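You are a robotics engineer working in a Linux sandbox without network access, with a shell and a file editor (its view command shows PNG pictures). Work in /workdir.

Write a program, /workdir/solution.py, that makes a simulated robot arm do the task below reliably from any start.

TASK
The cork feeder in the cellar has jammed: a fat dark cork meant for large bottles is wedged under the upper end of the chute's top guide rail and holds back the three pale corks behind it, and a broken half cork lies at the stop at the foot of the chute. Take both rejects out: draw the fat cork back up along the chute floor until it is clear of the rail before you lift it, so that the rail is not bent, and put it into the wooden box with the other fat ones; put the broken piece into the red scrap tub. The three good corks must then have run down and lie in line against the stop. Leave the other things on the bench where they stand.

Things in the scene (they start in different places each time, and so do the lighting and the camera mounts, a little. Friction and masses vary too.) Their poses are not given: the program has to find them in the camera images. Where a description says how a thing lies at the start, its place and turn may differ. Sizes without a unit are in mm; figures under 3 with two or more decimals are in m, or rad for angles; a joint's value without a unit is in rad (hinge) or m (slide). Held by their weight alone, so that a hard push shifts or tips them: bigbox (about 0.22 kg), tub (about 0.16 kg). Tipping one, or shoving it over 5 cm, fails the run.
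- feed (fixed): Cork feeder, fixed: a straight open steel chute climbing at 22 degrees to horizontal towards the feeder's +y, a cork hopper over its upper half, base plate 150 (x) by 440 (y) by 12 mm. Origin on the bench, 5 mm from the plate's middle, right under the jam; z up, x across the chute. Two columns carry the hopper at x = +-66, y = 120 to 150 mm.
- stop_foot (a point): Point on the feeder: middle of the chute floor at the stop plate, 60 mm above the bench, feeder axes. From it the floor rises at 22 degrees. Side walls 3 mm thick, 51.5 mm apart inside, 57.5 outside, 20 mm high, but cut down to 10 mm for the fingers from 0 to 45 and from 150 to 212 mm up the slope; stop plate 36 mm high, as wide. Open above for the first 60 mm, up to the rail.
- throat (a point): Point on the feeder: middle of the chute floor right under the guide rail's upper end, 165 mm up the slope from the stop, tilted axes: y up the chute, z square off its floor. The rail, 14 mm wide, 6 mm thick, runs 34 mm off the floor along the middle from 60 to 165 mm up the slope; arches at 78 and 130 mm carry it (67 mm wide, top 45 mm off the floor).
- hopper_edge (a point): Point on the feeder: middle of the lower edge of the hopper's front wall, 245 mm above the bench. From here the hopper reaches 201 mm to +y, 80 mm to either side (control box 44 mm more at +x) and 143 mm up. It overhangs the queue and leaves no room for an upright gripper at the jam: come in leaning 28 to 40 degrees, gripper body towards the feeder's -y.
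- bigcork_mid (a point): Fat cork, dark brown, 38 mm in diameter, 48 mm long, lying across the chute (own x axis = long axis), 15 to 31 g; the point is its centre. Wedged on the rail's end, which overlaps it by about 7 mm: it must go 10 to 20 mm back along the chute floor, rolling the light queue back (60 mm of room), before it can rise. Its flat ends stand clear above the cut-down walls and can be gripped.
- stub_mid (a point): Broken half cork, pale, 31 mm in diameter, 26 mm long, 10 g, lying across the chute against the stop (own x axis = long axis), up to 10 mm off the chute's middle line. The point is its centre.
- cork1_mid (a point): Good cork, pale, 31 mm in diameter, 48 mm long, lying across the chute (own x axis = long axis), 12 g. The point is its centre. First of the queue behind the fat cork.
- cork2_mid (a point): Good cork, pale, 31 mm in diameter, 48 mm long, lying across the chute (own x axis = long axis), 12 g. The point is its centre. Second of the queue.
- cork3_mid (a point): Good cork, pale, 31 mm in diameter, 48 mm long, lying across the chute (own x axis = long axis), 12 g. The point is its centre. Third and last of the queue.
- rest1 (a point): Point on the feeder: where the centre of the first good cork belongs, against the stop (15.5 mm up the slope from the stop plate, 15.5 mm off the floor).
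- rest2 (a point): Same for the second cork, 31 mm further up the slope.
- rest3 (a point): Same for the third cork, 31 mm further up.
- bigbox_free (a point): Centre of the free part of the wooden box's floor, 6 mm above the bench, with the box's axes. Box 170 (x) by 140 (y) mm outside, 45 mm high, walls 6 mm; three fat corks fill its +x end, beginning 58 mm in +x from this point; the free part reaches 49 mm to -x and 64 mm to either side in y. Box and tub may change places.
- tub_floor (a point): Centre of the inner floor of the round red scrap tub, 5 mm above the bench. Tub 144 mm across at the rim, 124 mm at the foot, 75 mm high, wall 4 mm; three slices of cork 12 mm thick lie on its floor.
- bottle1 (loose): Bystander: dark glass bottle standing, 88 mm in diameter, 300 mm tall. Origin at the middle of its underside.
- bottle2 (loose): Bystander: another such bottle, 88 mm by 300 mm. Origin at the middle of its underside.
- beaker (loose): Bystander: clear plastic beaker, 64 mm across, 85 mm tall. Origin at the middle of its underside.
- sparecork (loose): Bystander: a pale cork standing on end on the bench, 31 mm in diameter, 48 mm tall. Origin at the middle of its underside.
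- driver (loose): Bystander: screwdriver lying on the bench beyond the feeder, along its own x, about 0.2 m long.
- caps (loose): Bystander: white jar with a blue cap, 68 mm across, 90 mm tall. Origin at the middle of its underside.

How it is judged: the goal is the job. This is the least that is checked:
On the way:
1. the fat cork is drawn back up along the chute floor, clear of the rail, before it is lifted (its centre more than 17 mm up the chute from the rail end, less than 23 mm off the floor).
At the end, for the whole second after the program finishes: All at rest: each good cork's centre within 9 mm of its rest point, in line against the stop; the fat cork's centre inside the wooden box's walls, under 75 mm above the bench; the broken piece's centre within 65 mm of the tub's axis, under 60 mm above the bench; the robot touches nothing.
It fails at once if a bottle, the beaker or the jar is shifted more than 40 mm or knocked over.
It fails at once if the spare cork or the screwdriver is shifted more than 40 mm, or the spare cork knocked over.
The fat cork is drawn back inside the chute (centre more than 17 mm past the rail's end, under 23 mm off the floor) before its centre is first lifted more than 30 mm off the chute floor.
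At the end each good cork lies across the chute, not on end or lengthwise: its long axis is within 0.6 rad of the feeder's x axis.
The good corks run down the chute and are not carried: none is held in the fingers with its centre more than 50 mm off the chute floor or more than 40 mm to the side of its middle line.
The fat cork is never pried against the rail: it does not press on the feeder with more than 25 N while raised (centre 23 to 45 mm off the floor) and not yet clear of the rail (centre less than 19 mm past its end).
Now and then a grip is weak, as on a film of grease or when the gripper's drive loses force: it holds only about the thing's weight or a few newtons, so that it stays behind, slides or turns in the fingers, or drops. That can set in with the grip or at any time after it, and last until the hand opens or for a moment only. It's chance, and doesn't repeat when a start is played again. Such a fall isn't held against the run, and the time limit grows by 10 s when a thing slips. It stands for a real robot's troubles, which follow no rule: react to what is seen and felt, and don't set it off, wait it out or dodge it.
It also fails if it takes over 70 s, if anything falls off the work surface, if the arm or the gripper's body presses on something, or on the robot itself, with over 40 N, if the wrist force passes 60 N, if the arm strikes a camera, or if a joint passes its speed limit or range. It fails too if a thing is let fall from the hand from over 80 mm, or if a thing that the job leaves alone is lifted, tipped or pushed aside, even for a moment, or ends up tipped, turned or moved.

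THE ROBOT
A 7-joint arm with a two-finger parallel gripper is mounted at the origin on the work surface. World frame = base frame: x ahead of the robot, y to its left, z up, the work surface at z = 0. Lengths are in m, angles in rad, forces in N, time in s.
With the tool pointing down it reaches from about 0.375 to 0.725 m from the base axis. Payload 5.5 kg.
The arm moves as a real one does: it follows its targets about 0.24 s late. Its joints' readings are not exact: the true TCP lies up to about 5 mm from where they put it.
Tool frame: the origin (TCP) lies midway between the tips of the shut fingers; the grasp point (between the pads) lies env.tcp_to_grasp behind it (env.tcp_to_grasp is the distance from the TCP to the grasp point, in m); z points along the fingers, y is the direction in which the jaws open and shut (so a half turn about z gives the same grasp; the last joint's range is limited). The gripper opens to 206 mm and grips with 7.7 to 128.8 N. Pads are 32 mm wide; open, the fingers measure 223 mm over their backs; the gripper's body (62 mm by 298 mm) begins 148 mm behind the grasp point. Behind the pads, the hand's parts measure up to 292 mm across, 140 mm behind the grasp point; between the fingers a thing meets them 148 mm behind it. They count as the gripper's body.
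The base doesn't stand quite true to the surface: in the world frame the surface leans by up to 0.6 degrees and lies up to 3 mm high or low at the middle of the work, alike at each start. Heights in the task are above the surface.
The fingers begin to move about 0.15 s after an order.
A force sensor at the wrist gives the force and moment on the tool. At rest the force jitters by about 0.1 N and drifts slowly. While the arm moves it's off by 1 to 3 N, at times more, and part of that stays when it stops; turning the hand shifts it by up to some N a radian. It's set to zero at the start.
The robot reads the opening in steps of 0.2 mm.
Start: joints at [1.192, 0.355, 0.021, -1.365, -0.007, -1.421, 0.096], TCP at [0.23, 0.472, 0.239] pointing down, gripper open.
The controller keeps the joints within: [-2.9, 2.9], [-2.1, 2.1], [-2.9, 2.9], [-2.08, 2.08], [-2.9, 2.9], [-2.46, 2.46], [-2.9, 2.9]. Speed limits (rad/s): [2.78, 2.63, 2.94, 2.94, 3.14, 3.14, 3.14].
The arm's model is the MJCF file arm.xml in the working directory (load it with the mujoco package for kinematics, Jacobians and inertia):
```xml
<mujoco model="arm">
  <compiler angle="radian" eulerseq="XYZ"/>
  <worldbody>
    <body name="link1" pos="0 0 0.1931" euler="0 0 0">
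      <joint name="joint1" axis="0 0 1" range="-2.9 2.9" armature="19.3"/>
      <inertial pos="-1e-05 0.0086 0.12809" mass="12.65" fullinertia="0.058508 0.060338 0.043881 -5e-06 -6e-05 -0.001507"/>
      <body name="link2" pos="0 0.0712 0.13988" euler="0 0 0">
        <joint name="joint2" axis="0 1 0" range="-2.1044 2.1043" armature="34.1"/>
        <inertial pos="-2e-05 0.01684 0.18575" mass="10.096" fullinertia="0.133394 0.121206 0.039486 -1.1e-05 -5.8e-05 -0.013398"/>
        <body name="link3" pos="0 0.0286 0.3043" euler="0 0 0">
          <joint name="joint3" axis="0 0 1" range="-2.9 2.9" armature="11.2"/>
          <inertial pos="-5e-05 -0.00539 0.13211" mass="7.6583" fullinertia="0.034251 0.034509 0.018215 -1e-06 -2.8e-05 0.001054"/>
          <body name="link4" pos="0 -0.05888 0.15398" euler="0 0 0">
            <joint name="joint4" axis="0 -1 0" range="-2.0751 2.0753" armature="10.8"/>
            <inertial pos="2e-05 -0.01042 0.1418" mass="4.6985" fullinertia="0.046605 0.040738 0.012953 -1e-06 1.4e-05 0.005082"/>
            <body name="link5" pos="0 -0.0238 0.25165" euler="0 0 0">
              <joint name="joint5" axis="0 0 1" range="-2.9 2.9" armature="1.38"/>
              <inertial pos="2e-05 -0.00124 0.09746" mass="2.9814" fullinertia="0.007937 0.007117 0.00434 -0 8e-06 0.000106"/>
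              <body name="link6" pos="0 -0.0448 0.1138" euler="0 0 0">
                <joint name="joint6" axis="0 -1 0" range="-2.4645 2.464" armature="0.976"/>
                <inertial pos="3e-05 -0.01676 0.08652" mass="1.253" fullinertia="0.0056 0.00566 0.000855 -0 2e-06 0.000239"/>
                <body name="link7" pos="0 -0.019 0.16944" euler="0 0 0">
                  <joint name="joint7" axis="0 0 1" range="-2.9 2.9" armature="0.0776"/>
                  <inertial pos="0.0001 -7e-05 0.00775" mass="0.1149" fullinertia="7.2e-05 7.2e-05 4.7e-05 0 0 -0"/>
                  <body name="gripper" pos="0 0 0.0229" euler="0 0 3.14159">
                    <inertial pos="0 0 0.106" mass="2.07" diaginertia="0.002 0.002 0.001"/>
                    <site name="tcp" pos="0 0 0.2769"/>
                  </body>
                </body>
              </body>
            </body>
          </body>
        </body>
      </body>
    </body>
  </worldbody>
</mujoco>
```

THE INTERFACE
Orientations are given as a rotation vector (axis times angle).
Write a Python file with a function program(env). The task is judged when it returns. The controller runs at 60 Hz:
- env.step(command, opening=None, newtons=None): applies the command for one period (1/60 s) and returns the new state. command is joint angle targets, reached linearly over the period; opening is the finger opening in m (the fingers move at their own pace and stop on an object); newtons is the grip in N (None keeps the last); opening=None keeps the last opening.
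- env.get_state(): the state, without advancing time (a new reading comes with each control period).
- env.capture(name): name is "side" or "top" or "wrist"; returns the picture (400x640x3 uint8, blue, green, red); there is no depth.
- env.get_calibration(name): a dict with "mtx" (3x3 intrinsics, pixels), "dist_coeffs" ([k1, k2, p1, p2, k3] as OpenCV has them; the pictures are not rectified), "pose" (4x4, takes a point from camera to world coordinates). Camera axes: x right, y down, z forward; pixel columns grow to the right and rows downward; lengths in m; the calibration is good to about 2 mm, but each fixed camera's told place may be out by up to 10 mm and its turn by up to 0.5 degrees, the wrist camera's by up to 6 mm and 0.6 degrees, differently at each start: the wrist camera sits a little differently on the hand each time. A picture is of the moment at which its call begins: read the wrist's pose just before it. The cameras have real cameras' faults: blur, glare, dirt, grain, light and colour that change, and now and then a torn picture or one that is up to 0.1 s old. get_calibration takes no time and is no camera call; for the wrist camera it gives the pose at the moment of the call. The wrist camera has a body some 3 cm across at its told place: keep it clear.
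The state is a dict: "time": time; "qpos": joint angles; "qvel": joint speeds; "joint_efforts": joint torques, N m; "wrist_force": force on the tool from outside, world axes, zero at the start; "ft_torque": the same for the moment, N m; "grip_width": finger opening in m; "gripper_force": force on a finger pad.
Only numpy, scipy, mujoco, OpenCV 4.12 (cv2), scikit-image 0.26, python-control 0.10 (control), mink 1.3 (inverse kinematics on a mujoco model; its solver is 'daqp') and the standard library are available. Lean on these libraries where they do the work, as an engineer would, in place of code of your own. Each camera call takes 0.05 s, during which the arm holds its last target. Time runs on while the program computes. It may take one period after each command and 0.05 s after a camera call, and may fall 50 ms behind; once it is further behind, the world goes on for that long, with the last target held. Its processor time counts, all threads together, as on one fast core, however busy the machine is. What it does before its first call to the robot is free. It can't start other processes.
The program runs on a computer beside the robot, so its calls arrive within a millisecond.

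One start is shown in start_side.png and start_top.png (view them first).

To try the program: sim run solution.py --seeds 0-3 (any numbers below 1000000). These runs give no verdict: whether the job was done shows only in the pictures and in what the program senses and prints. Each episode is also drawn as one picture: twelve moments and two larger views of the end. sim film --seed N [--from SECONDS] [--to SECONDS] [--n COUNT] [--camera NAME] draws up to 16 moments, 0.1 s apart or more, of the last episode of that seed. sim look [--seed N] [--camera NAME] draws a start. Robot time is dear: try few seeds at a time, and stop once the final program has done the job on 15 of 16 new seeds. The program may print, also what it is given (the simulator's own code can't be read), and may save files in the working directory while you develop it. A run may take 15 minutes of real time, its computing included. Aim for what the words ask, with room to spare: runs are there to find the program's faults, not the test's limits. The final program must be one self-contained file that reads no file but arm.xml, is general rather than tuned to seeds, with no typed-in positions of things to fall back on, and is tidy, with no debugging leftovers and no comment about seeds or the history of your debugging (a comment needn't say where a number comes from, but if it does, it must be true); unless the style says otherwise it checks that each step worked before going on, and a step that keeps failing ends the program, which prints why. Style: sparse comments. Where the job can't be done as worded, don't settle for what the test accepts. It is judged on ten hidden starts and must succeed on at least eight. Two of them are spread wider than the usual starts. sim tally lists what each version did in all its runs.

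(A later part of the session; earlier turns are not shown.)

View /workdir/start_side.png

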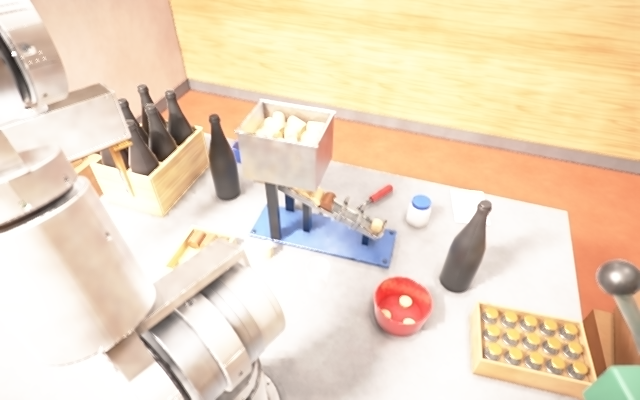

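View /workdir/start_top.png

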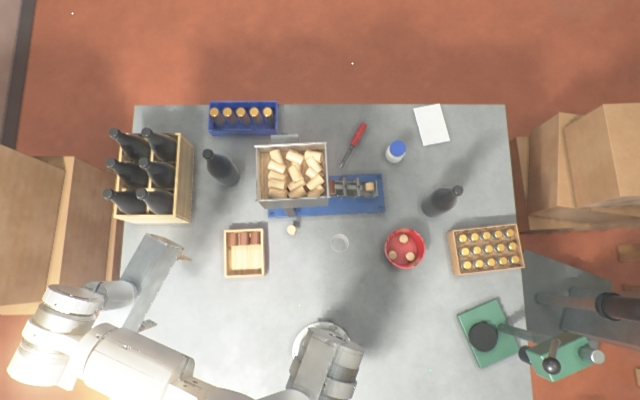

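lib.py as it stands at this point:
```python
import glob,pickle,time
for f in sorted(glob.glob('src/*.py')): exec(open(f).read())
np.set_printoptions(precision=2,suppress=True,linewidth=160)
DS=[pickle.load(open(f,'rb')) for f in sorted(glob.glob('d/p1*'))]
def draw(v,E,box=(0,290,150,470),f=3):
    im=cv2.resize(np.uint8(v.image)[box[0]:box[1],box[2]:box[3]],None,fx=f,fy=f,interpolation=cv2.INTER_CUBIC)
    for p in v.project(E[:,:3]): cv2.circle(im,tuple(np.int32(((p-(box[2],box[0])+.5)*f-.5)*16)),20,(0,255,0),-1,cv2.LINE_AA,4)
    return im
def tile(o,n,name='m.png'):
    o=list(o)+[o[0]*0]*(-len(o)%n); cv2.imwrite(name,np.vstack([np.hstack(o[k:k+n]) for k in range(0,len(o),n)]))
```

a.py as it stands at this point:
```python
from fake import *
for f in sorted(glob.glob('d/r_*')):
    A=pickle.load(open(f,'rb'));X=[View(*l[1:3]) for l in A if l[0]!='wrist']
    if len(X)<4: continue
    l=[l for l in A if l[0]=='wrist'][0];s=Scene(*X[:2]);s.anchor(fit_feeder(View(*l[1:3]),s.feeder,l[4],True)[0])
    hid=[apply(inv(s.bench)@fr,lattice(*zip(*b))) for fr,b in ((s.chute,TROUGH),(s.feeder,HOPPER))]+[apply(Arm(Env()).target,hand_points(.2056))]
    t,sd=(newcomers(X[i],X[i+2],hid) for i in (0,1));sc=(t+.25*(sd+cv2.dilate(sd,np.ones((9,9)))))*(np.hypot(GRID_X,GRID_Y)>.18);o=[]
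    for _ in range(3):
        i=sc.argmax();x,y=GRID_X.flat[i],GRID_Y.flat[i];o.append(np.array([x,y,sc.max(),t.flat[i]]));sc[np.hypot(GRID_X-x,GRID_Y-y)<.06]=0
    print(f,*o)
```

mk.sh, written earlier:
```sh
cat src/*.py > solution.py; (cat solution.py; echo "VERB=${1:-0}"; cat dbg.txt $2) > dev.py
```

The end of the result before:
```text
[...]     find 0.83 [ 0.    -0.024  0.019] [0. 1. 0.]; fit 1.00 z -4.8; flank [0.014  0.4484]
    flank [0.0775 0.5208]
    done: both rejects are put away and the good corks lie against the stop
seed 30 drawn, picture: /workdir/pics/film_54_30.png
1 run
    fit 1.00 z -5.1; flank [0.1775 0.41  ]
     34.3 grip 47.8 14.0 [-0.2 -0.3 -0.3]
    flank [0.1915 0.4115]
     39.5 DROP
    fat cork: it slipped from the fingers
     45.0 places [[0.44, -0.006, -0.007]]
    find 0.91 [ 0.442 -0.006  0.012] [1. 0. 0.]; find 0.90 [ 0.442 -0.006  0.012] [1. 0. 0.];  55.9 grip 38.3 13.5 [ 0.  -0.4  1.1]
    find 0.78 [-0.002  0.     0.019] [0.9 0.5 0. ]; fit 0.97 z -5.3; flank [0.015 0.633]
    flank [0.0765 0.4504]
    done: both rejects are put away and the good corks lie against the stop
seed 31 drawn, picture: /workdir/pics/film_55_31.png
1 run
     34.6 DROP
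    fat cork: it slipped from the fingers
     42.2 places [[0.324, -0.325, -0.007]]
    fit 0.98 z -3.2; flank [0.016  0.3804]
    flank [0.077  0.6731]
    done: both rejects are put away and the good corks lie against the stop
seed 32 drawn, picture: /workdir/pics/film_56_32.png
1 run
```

```bash
cd /workdir; sh mk.sh; python - <<'E'
import ast,re
s=open('solution.py').read();t=ast.parse(s)
names=[n.name for n in ast.walk(t) if isinstance(n,(ast.FunctionDef,ast.ClassDef))]+[a.asname or a.name for n in ast.walk(t) if isinstance(n,(ast.Import,ast.ImportFrom)) for a in n.names]+re.findall(r'^([A-Z_]+) =',s,re.M)
print('unused',[n for n in names if len(re.findall(r'\b'+n+r'\b',s))<2], max(map(len,s.splitlines())))
E
grep -n '#' solution.py | grep -v -e '# --'; md5sum solution.py; sim run solution.py --seeds 200-215 > log2; grep -v -e printed -e drawn log2
python - <<'E'
import cv2,re,numpy as np
F=re.findall(r'picture: (\S+)',open('log2').read());o=[]
for f in F:
    im=cv2.imread(f);t=np.hstack([im[760:990,230:370],im[810:1040,740:1070]]);t=cv2.resize(t,None,fx=2,fy=2,interpolation=cv2.INTER_CUBIC);t=np.uint8(255*(t/255)**.75);cv2.putText(t,f[-7:-4],(5,25),0,.8,(0,255,255),2);o.append(t)
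for j in (0,1): cv2.imwrite(f'm{j}.png',np.vstack([np.hstack(o[k:k+2]) for k in range(8*j,8*j+8,2)]))
E
```

View /workdir/m0.png

View /workdir/m1.png

```text
unused ['yaw_of', 'program'] 117
246:        model.jnt_range[2], model.jnt_range[3, 1] = (-1, 1), -0.15  # keep the elbow up and bent
256:        self.held = None  # while holding a thing: the opening below which it is gone
480:# Chute frame: origin on the floor at the stop, x across, y up the slope, z off the floor.
604:# The tool pointing down, with its jaws along x and its camera towards +y.
867:        if y < 0.032:  # at the cut-down walls
869:        elif y < 0.066:  # short of the first arch
889:        # Once dropped, it may also lie on top of the rail or of the good corks.
905:        # The pads sit a little downhill of the cork's centre, so that they miss the next cork.
907:        # The approach ends in the draw's direction, so that no joint has to reverse once the cork is held.
1000:        if cork is FAT:  # the broken cork has changed the tub already
79392d2eb18df4760a0c5ae1bb7e3944  solution.py
seed 200: ran (41.92 s, 1.57 s of it while the program computed)
  peaks (forces smoothed over 0.04 s; joint_speed as a share of its limit): {'wrist_N': 9.19, 'joint_speed': 0.51}
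    done: both rejects are put away and the good corks lie against the stop
seed 201: ran (41.94 s, 1.36 s of it while the program computed)
  peaks (forces smoothed over 0.04 s; joint_speed as a share of its limit): {'wrist_N': 3.34, 'joint_speed': 0.35}
    done: both rejects are put away and the good corks lie against the stop
seed 202: stopped at 70.00 s: out of time (70.0 s, 1.22 s of it while the program computed)
  peaks (forces smoothed over 0.04 s; joint_speed as a share of its limit): {'wrist_N': 23.53, 'joint_speed': 0.41}
    broken cork: the hand met something
    broken cork: the hand met something
    broken cork: the hand met something
    broken cork: the hand met something
seed 203: ran (44.55 s, 2.2 s of it while the program computed)
  peaks (forces smoothed over 0.04 s; joint_speed as a share of its limit): {'wrist_N': 3.18, 'joint_speed': 0.49}
    done: both rejects are put away and the good corks lie against the stop
seed 204: ran (40.65 s, 1.13 s of it while the program computed)
  peaks (forces smoothed over 0.04 s; joint_speed as a share of its limit): {'wrist_N': 3.71, 'joint_speed': 0.39}
    done: both rejects are put away and the good corks lie against the stop
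seed 205: ran (42.0 s, 1.33 s of it while the program computed)
  peaks (forces smoothed over 0.04 s; joint_speed as a share of its limit): {'wrist_N': 3.77, 'joint_speed': 0.45}
    done: both rejects are put away and the good corks lie against the stop
seed 206: ran (43.78 s, 2.02 s of it while the program computed)
  peaks (forces smoothed over 0.04 s; joint_speed as a share of its limit): {'wrist_N': 4.82, 'joint_speed': 0.38}
    done: both rejects are put away and the good corks lie against the stop
seed 207: ran (45.78 s, 2.73 s of it while the program computed)
  peaks (forces smoothed over 0.04 s; joint_speed as a share of its limit): {'wrist_N': 3.83, 'joint_speed': 0.4}
    done: both rejects are put away and the good corks lie against the stop
seed 208: ran (49.74 s, 1.27 s of it while the program computed)
  peaks (forces smoothed over 0.04 s; joint_speed as a share of its limit): {'wrist_N': 3.29, 'joint_speed': 0.43}
    broken cork: it slipped from the fingers
    done: both rejects are put away and the good corks lie against the stop
seed 209: ran (40.65 s, 1.18 s of it while the program computed)
  peaks (forces smoothed over 0.04 s; joint_speed as a share of its limit): {'wrist_N': 7.65, 'joint_speed': 0.48}
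    done: both rejects are put away and the good corks lie against the stop
seed 210: ran (45.23 s, 2.81 s of it while the program computed)
  peaks (forces smoothed over 0.04 s; joint_speed as a share of its limit): {'wrist_N': 4.48, 'joint_speed': 0.42}
    done: both rejects are put away and the good corks lie against the stop
seed 211: ran (45.28 s, 1.54 s of it while the program computed)
  peaks (forces smoothed over 0.04 s; joint_speed as a share of its limit): {'wrist_N': 23.64, 'joint_speed': 0.38}
    fat cork: the hand met something
    done: both rejects are put away and the good corks lie against the stop
seed 212: ran (43.21 s, 1.01 s of it while the program computed)
  peaks (forces smoothed over 0.04 s; joint_speed as a share of its limit): {'wrist_N': 3.36, 'joint_speed': 0.39}
    done: both rejects are put away and the good corks lie against the stop
seed 213: ran (42.45 s, 1.17 s of it while the program computed)
  peaks (forces smoothed over 0.04 s; joint_speed as a share of its limit): {'wrist_N': 4.17, 'joint_speed': 0.4}
    done: both rejects are put away and the good corks lie against the stop
seed 214: ran (58.26 s, 3.01 s of it while the program computed)
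  peaks (forces smoothed over 0.04 s; joint_speed as a share of its limit): {'wrist_N': 4.92, 'joint_speed': 0.56}
    broken cork: it is nowhere to be seen
    broken cork: it is nowhere to be seen
    broken cork: it is nowhere to be seen
    broken cork: it is nowhere to be seen
    broken cork: it is nowhere to be seen
    stopped: the broken cork could not be put away in 5 attempts
seed 215: ran (42.7 s, 1.23 s of it while the program computed)
  peaks (forces smoothed over 0.04 s; joint_speed as a share of its limit): {'wrist_N': 3.55, 'joint_speed': 0.41}
    done: both rejects are put away and the good corks lie against the stop
16 run
```

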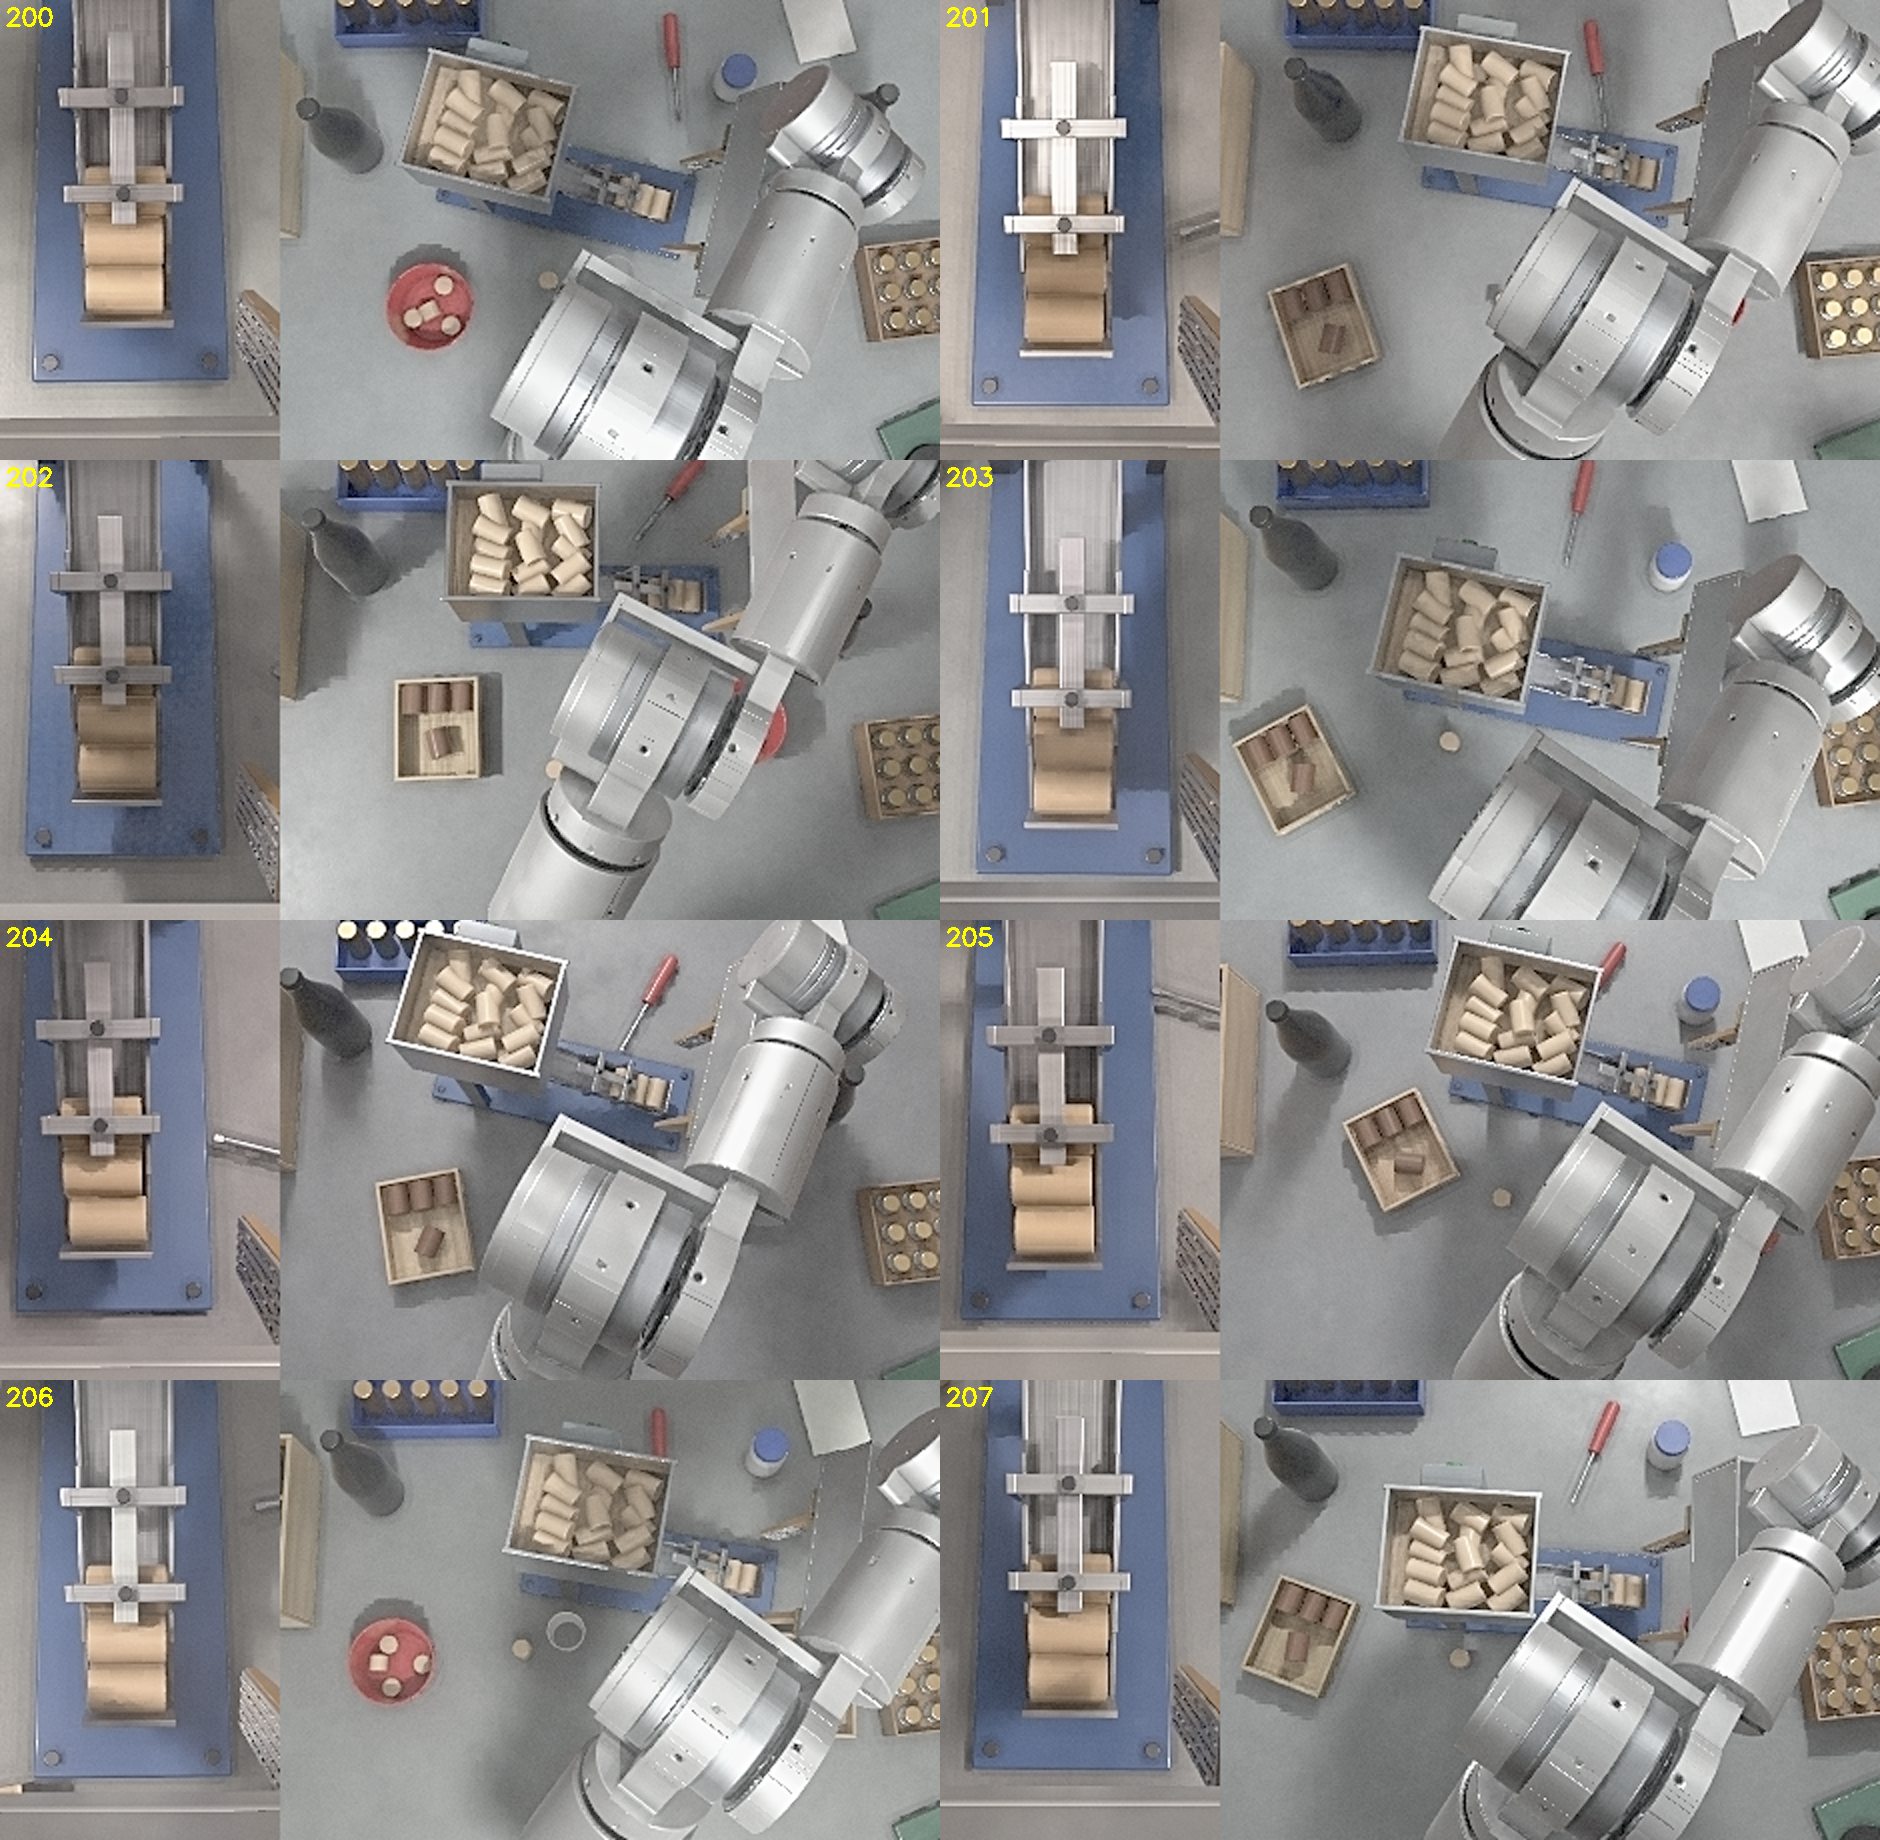

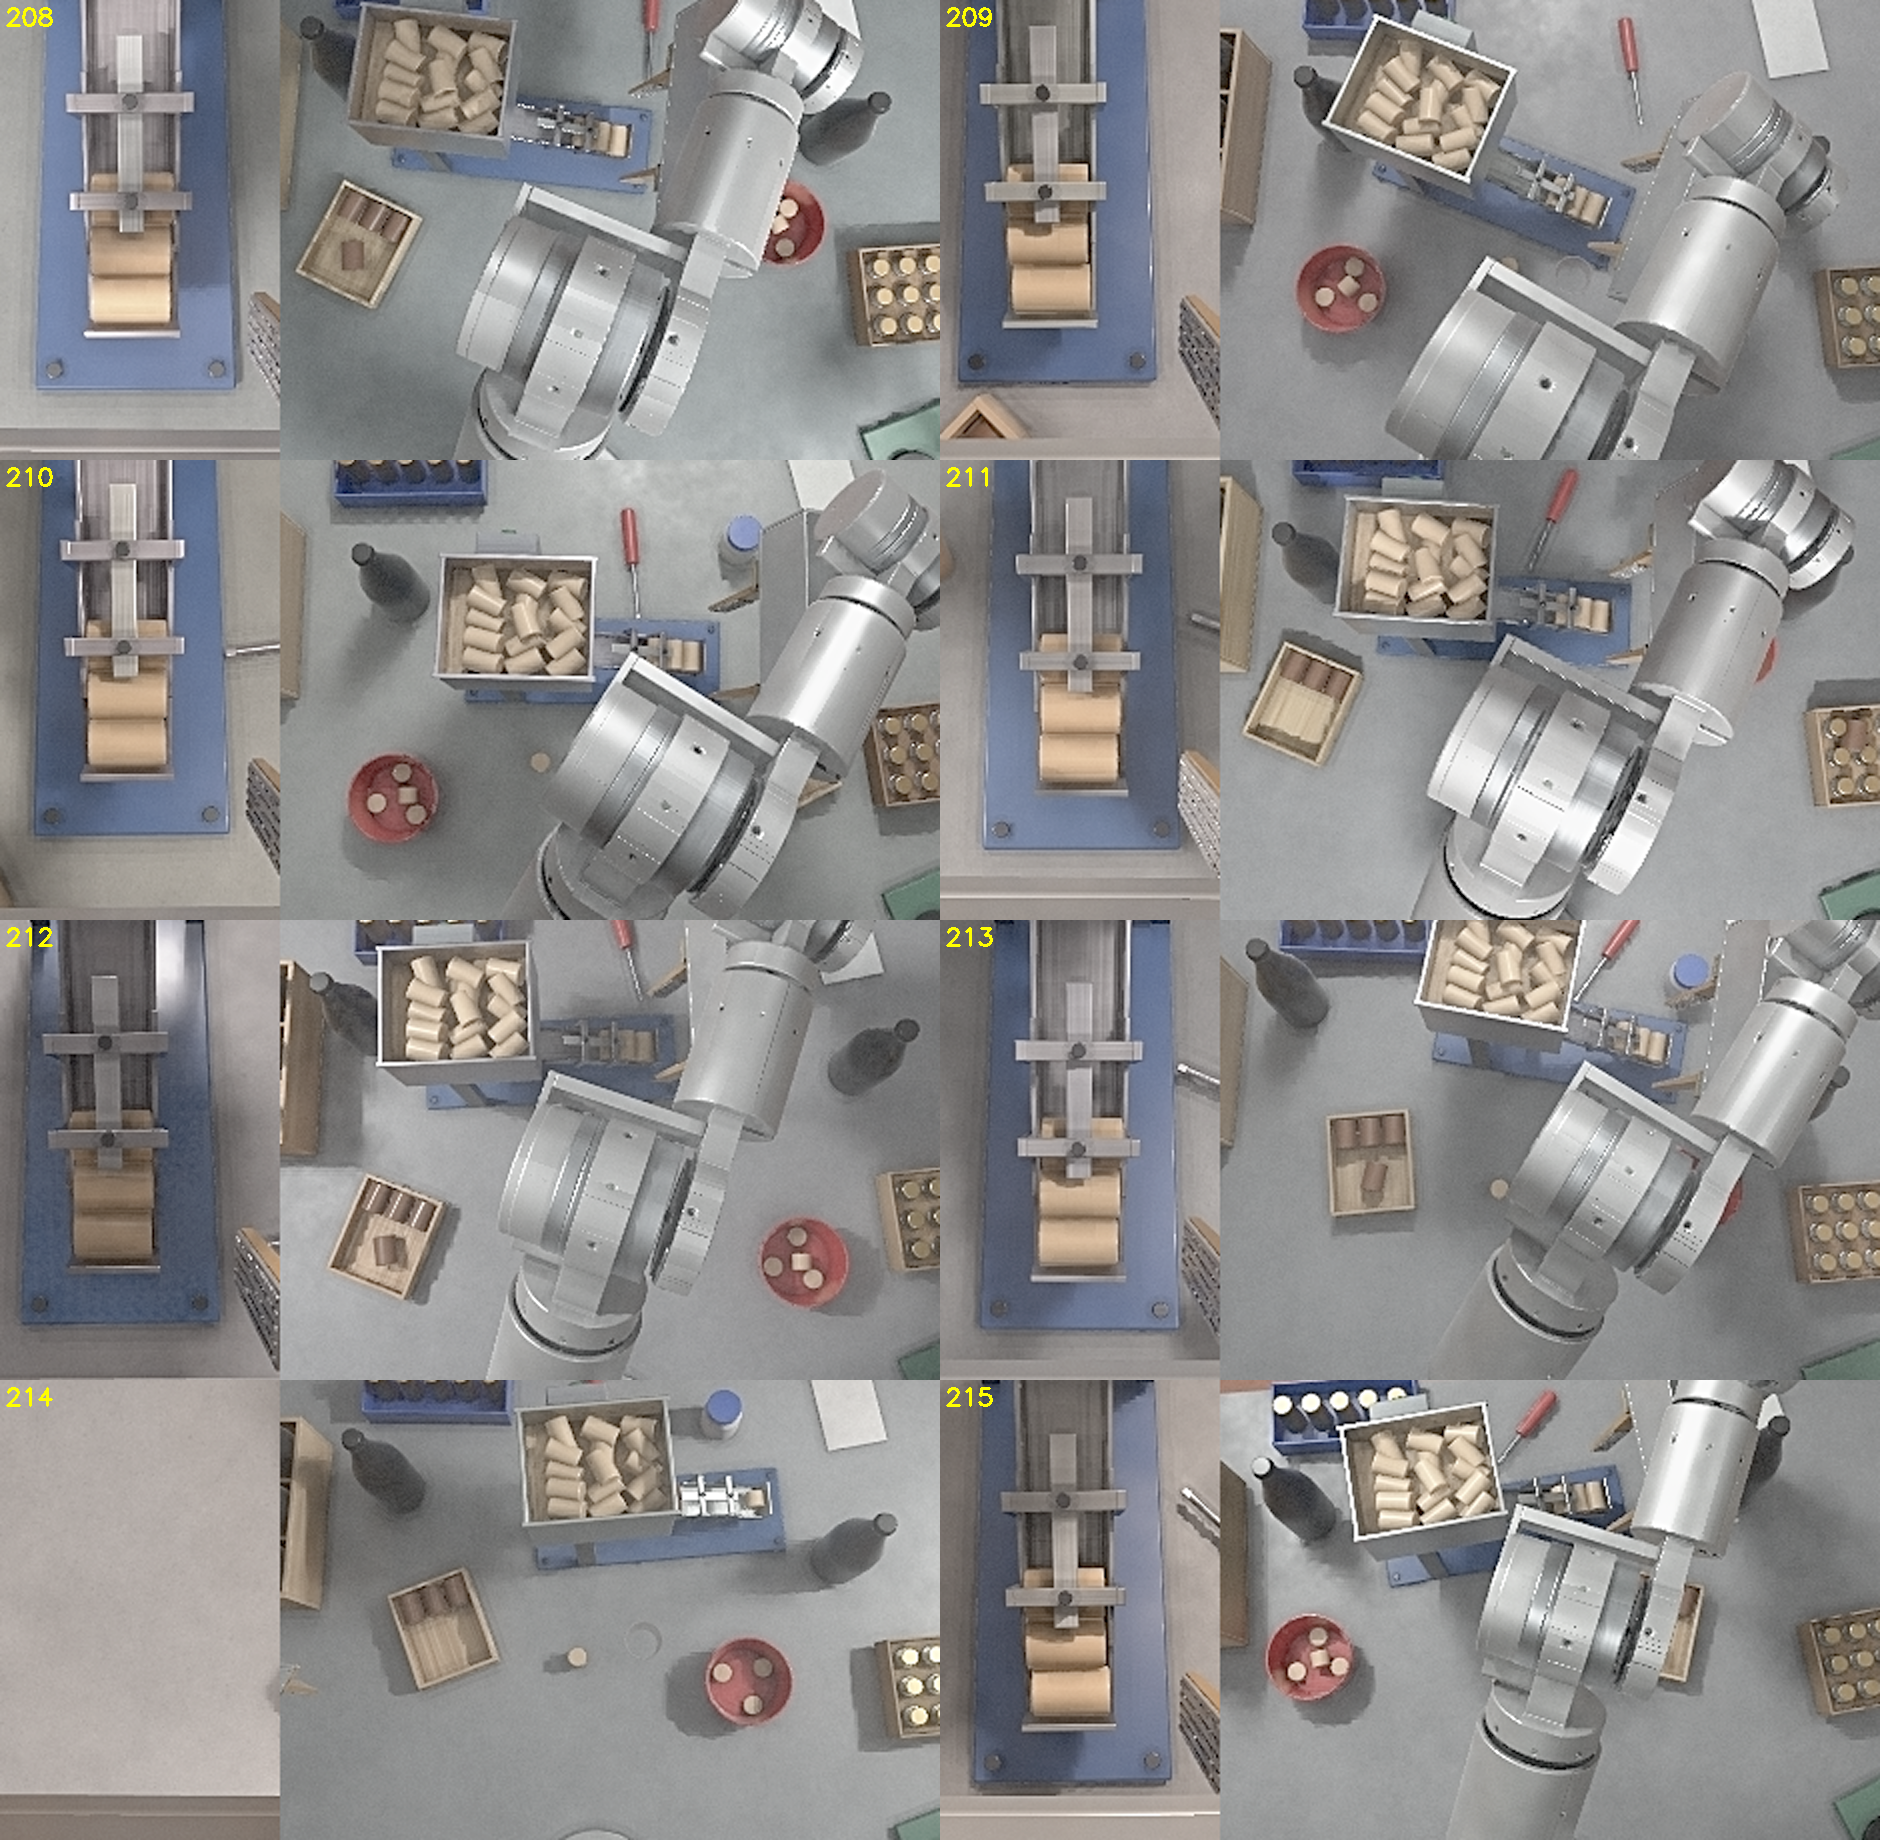

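```bash
cd /workdir; cat > x3.txt <<'E'
def _run(self):
    arm=self.arm;np.set_printoptions(suppress=True)
    arm.step(LOOK_WIDTH);self.travel(self.over_foot);self.retry(self.measure_feeder)
    n=[0]
    def lg(r,s,*a):
        n[0]+=1;C=self.scene.chute
        if n[0]%4==0 and s.held:print(_t(),(apply(inv(C),s.fk(s.q)[:3,3])*1e3).round(1),(apply(inv(C),s.tcp[:3,3])*1e3).round(1),(s.state['wrist_force']@C[:3,:3]).round(1),((s.q-s.state['qpos'])*1e3).round(1))
    _wrap(Arm,'step',lg);print(arm.q)
    if FULL:self.take_stub()
Job.run=_run
E
for s in 202 211 214; do sh mk.sh 0 x3.txt; echo "FULL=$s==202">>dev.py; sim run dev.py --seeds $s-$s; done
cat > a.py <<'E'
from lib import *
import os
o=[]
for f in sorted(glob.glob('d/r_*'),key=os.path.getmtime)[-2:]:
    A=pickle.load(open(f,'rb'));v=View(*A[0][1:3]);b,g,r=plan_view(v,.035)
    o+=[A[0][1],cv2.resize(np.uint8(255*ramp(r-b,-.1,.5))[::-1,::-1,None].repeat(3,2),(640,400)),cv2.resize(A[2][1][160:260,220:380],(640,400),interpolation=cv2.INTER_CUBIC)]
tile(o,3)
E
python a.py
```

View /workdir/m.png

```text
seed 202: ran (13.18 s, 0.98 s of it while the program computed)
  peaks (forces smoothed over 0.04 s; joint_speed as a share of its limit): {'wrist_N': 3.11, 'joint_speed': 0.38}
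  printed:
    hand 0.93; hand 0.95; fit 0.98 z -4.4; feeder 642_-28 tub [ 0.432 -0.268 -0.007] box [ 0.423  0.243 -0.006] [[0.57, -0.4], [0.68, 0.38]]
    [-0.4789974   0.97160569  0.00179821 -0.56181466  0.34620919 -1.77743334
     -2.00086083]
    fit 0.98 z -4.4; find 0.84 [-0.008  0.016  0.016] [1. 0. 0.];   9.5 grip 25.9 14.0 [-0.2 -0.3  0.9]
      9.6 [-8. 22. 14.] [-8.1 21.7 14.2] [-0.1 -0.1  1.1] [ 0.1  0.1  0.5 -0.1  0.   0.1 -0. ]
      9.7 [-8. 22. 14.] [-8.1 21.7 14.2] [-0.2  0.1  1.1] [ 0.1  0.1  0.5 -0.1 -0.   0.  -0. ]
      9.7 [-8.  22.  14.1] [-8.  21.7 14.2] [-0.   0.2  0.4] [ 0.   0.1  0.5 -0.  -0.1 -0.1  0.1]
      9.8 [-8.  22.1 14.3] [-8.1 21.8 14.2] [-0.   0.1  0.2] [-0.1 -0.1  0.7  0.2 -0.2 -0.4  0.2]
      9.8 [-8.  22.1 14.6] [-8.1 21.8 14.2] [-0.   0.   0.1] [-0.3 -0.4  1.1  0.7 -0.5 -1.1  0.6]
      9.9 [-8.  22.3 15.1] [-8.1 21.7 14.2] [-0.2 -0.1  0.1] [-0.5 -0.8  1.5  1.4 -0.8 -2.1  1. ]
     10.0 [-8.  22.4 15.8] [-8.1 21.7 14.2] [-0.1  0.1  0. ] [-0.9 -1.3  2.1  2.3 -1.3 -3.5  1.6]
     10.1 [-8.  22.6 16.6] [-8.1 21.7 14.2] [-0.1 -0.1  0.1] [-1.2 -1.9  2.6  3.5 -1.7 -5.2  2.3]
     10.1 [-8.  22.9 17.5] [-8.1 21.7 14.2] [-0.1  0.1  0. ] [-1.5 -2.5  2.9  4.9 -2.  -7.1  2.9]
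     10.2 [-8.  23.1 18.4] [-8.1 21.7 14.2] [-0.2  0.1  0.2] [-1.7 -3.2  3.1  6.4 -2.3 -9.1  3.6]
     10.2 [-8.  23.3 19.3] [-8.1 21.7 14.2] [-0.1 -0.   0.2] [ -2.   -3.7   3.3   8.   -2.4 -11.1   3.6]
     10.3 [-8.  23.6 20.2] [-8.6 22.2 14.3] [-0.3 -0.6 -0.2] [ -2.2  -4.2   3.3   9.2  -2.6 -11.2   3.2]
     10.4 [-8.  23.8 21. ] [-9.  23.2 14.6] [-0.4  0.2 -0.1] [-2.4 -4.7  2.5  9.1 -2.7 -9.8  2.9]
     10.4 [-8.  24.1 22.1] [-8.7 24.  15.4] [-0.1  0.2  0.1] [-2.6 -5.3  1.6  8.3 -2.8 -9.3  2.8]
     10.5 [-8.  24.4 23.4] [-8.2 24.6 16.2] [-0.3 -0.2 -0.2] [-2.9 -6.   1.   7.8 -3.  -9.8  2.9]
     10.6 [-8.  24.8 25. ] [-7.8 25.2 17.3] [-0.2 -0.4 -0.1] [ -3.2  -6.3   0.7   8.3  -3.1 -10.9   3.1]
     10.7 [-8.  25.3 27. ] [-7.6 25.9 18.9] [-0.6  0.2 -0.4] [ -3.6  -6.    0.5   9.7  -3.1 -12.4   3.6]
     10.7 [-8.  25.9 29.3] [-7.7 26.2 20.8] [-0.5 -0.1 -0.3] [ -4.   -5.5   0.4  11.7  -2.3 -14.5   4.1]
     10.8 [-8.  26.6 32.2] [-7.6 26.7 23. ] [-0.1  0.1 -0.7] [ -4.5  -5.1   0.4  14.2  -1.6 -17.3   4.9]
     10.8 [-8.  27.5 35.7] [-7.5 27.1 25.3] [-0.2  0.3 -0.4] [ -4.5  -5.1   0.2  17.3  -1.3 -20.9   5.9]
     10.9 [-8.  28.6 39.9] [-7.6 27.3 28. ] [-0.1 -0.2 -0. ] [ -4.2  -5.6   0.2  21.2  -1.1 -25.3   7.1]
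     11.0 [-8.  29.8 44.9] [-7.8 27.5 31. ] [-0.1 -0.4 -0.5] [ -3.9  -6.2   0.2  26.2  -0.8 -30.8   8.7]
     11.1 [-8.  31.4 51.1] [-8.  28.  34.5] [-0.1 -0.1  0. ] [ -3.8  -7.    0.2  32.4  -0.6 -37.5  10.6]
     11.1 [-8.  33.2 58.1] [-8.1 28.7 38.7] [ 0.   0.  -0.4] [ -4.   -7.6   0.2  39.8  -0.3 -45.   12.7]
     11.2 [-8.  34.9 65. ] [-8.2 29.8 43.6] [-0.  -0.8 -0.6] [ -4.1  -7.6   0.2  45.6  -0.  -50.4  14.3]
     11.2 [-8.  36.5 71.3] [-8.1 31.2 49.4] [ 0.  -0.3 -0.5] [ -4.   -6.9   0.2  48.3   0.3 -52.5  15. ]
     11.3 [-8.  37.9 76.5] [-7.9 32.6 55.8] [-0.2  0.1 -0.4] [ -3.8  -5.7   0.1  47.3   0.6 -50.9  14.6]
     11.4 [-8.  38.9 80.5] [-7.5 34.  62.4] [-0.7 -0.1 -0.5] [ -3.4  -4.3   0.2  42.6   0.8 -46.1  13.3]
     11.4 [-8.  39.5 83.1] [-7.2 35.3 68.5] [-0.5 -0.6  0.1] [ -2.7  -2.9   0.2  35.3   1.1 -38.6  11.3]
     11.5 [-8.  39.9 84.4] [-7.1 36.4 73.8] [-0.2 -0.1 -0.3] [ -2.   -1.8   0.1  26.6   1.2 -29.7   8.7]
     11.6 [-8.  40.  84.9] [-7.2 37.4 77.8] [-0.  -0.5  1. ] [ -1.3  -1.1   0.1  18.1   1.2 -20.8   6.2]
     11.7 [-8. 40. 85.] [-7.4 38.1 80.6] [0.1 0.1 0.7] [ -0.8  -0.6   0.1  11.3   1.2 -13.3   4. ]
     11.7 [-8. 40. 85.] [-7.7 38.6 82.3] [-0.3 -0.   0.4] [-0.4 -0.4  0.1  6.9  1.2 -8.2  2.5]
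     11.8 [-8. 40. 85.] [-8.1 39.  83.2] [-0.2 -0.2 -0.1] [-0.3 -0.4  0.   4.4  1.2 -4.8  1.5]
     11.8 [-8. 40. 85.] [-8.4 39.3 83.7] [-0.6 -0.  -0.2] [-0.2 -0.4 -0.   3.1  1.2 -2.9  0.9]
    done: both rejects are put away and the good corks lie against the stop
seed 202 drawn, picture: /workdir/pics/film_73_202.png
1 run
seed 211: ran (7.34 s, 1.24 s of it while the program computed)
  peaks (forces smoothed over 0.04 s; joint_speed as a share of its limit): {'wrist_N': 3.25, 'joint_speed': 0.35}
  printed:
    hand 0.80; hand 0.98; fit 1.00 z -5.5; feeder 581_46 tub [ 0.535 -0.335 -0.005] box [ 0.364 -0.54  -0.006] [[0.62, -0.45], [0.62, 0.35]]
    [-0.4401956   0.66403209  0.00360439 -1.15295087  0.35066567 -1.48749946
     -2.03328565]
    done: both rejects are put away and the good corks lie against the stop
seed 211 drawn, picture: /workdir/pics/film_74_211.png
1 run
seed 214: ran (7.66 s, 1.16 s of it while the program computed)
  peaks (forces smoothed over 0.04 s; joint_speed as a share of its limit): {'wrist_N': 3.16, 'joint_speed': 0.39}
  printed:
    hand 0.81; hand 0.91; fit 0.68 z -5.4; feeder 646_-100 tub [ 0.358 -0.243 -0.009] box [ 0.437  0.27  -0.006] [[0.55, -0.39], [0.67, 0.36]]
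    [-0.41956103  0.97209414  0.00122611 -0.5179916   0.12169619 -1.71963029
     -2.07273238]
    done: both rejects are put away and the good corks lie against the stop
seed 214 drawn, picture: /workdir/pics/film_75_214.png
1 run
```

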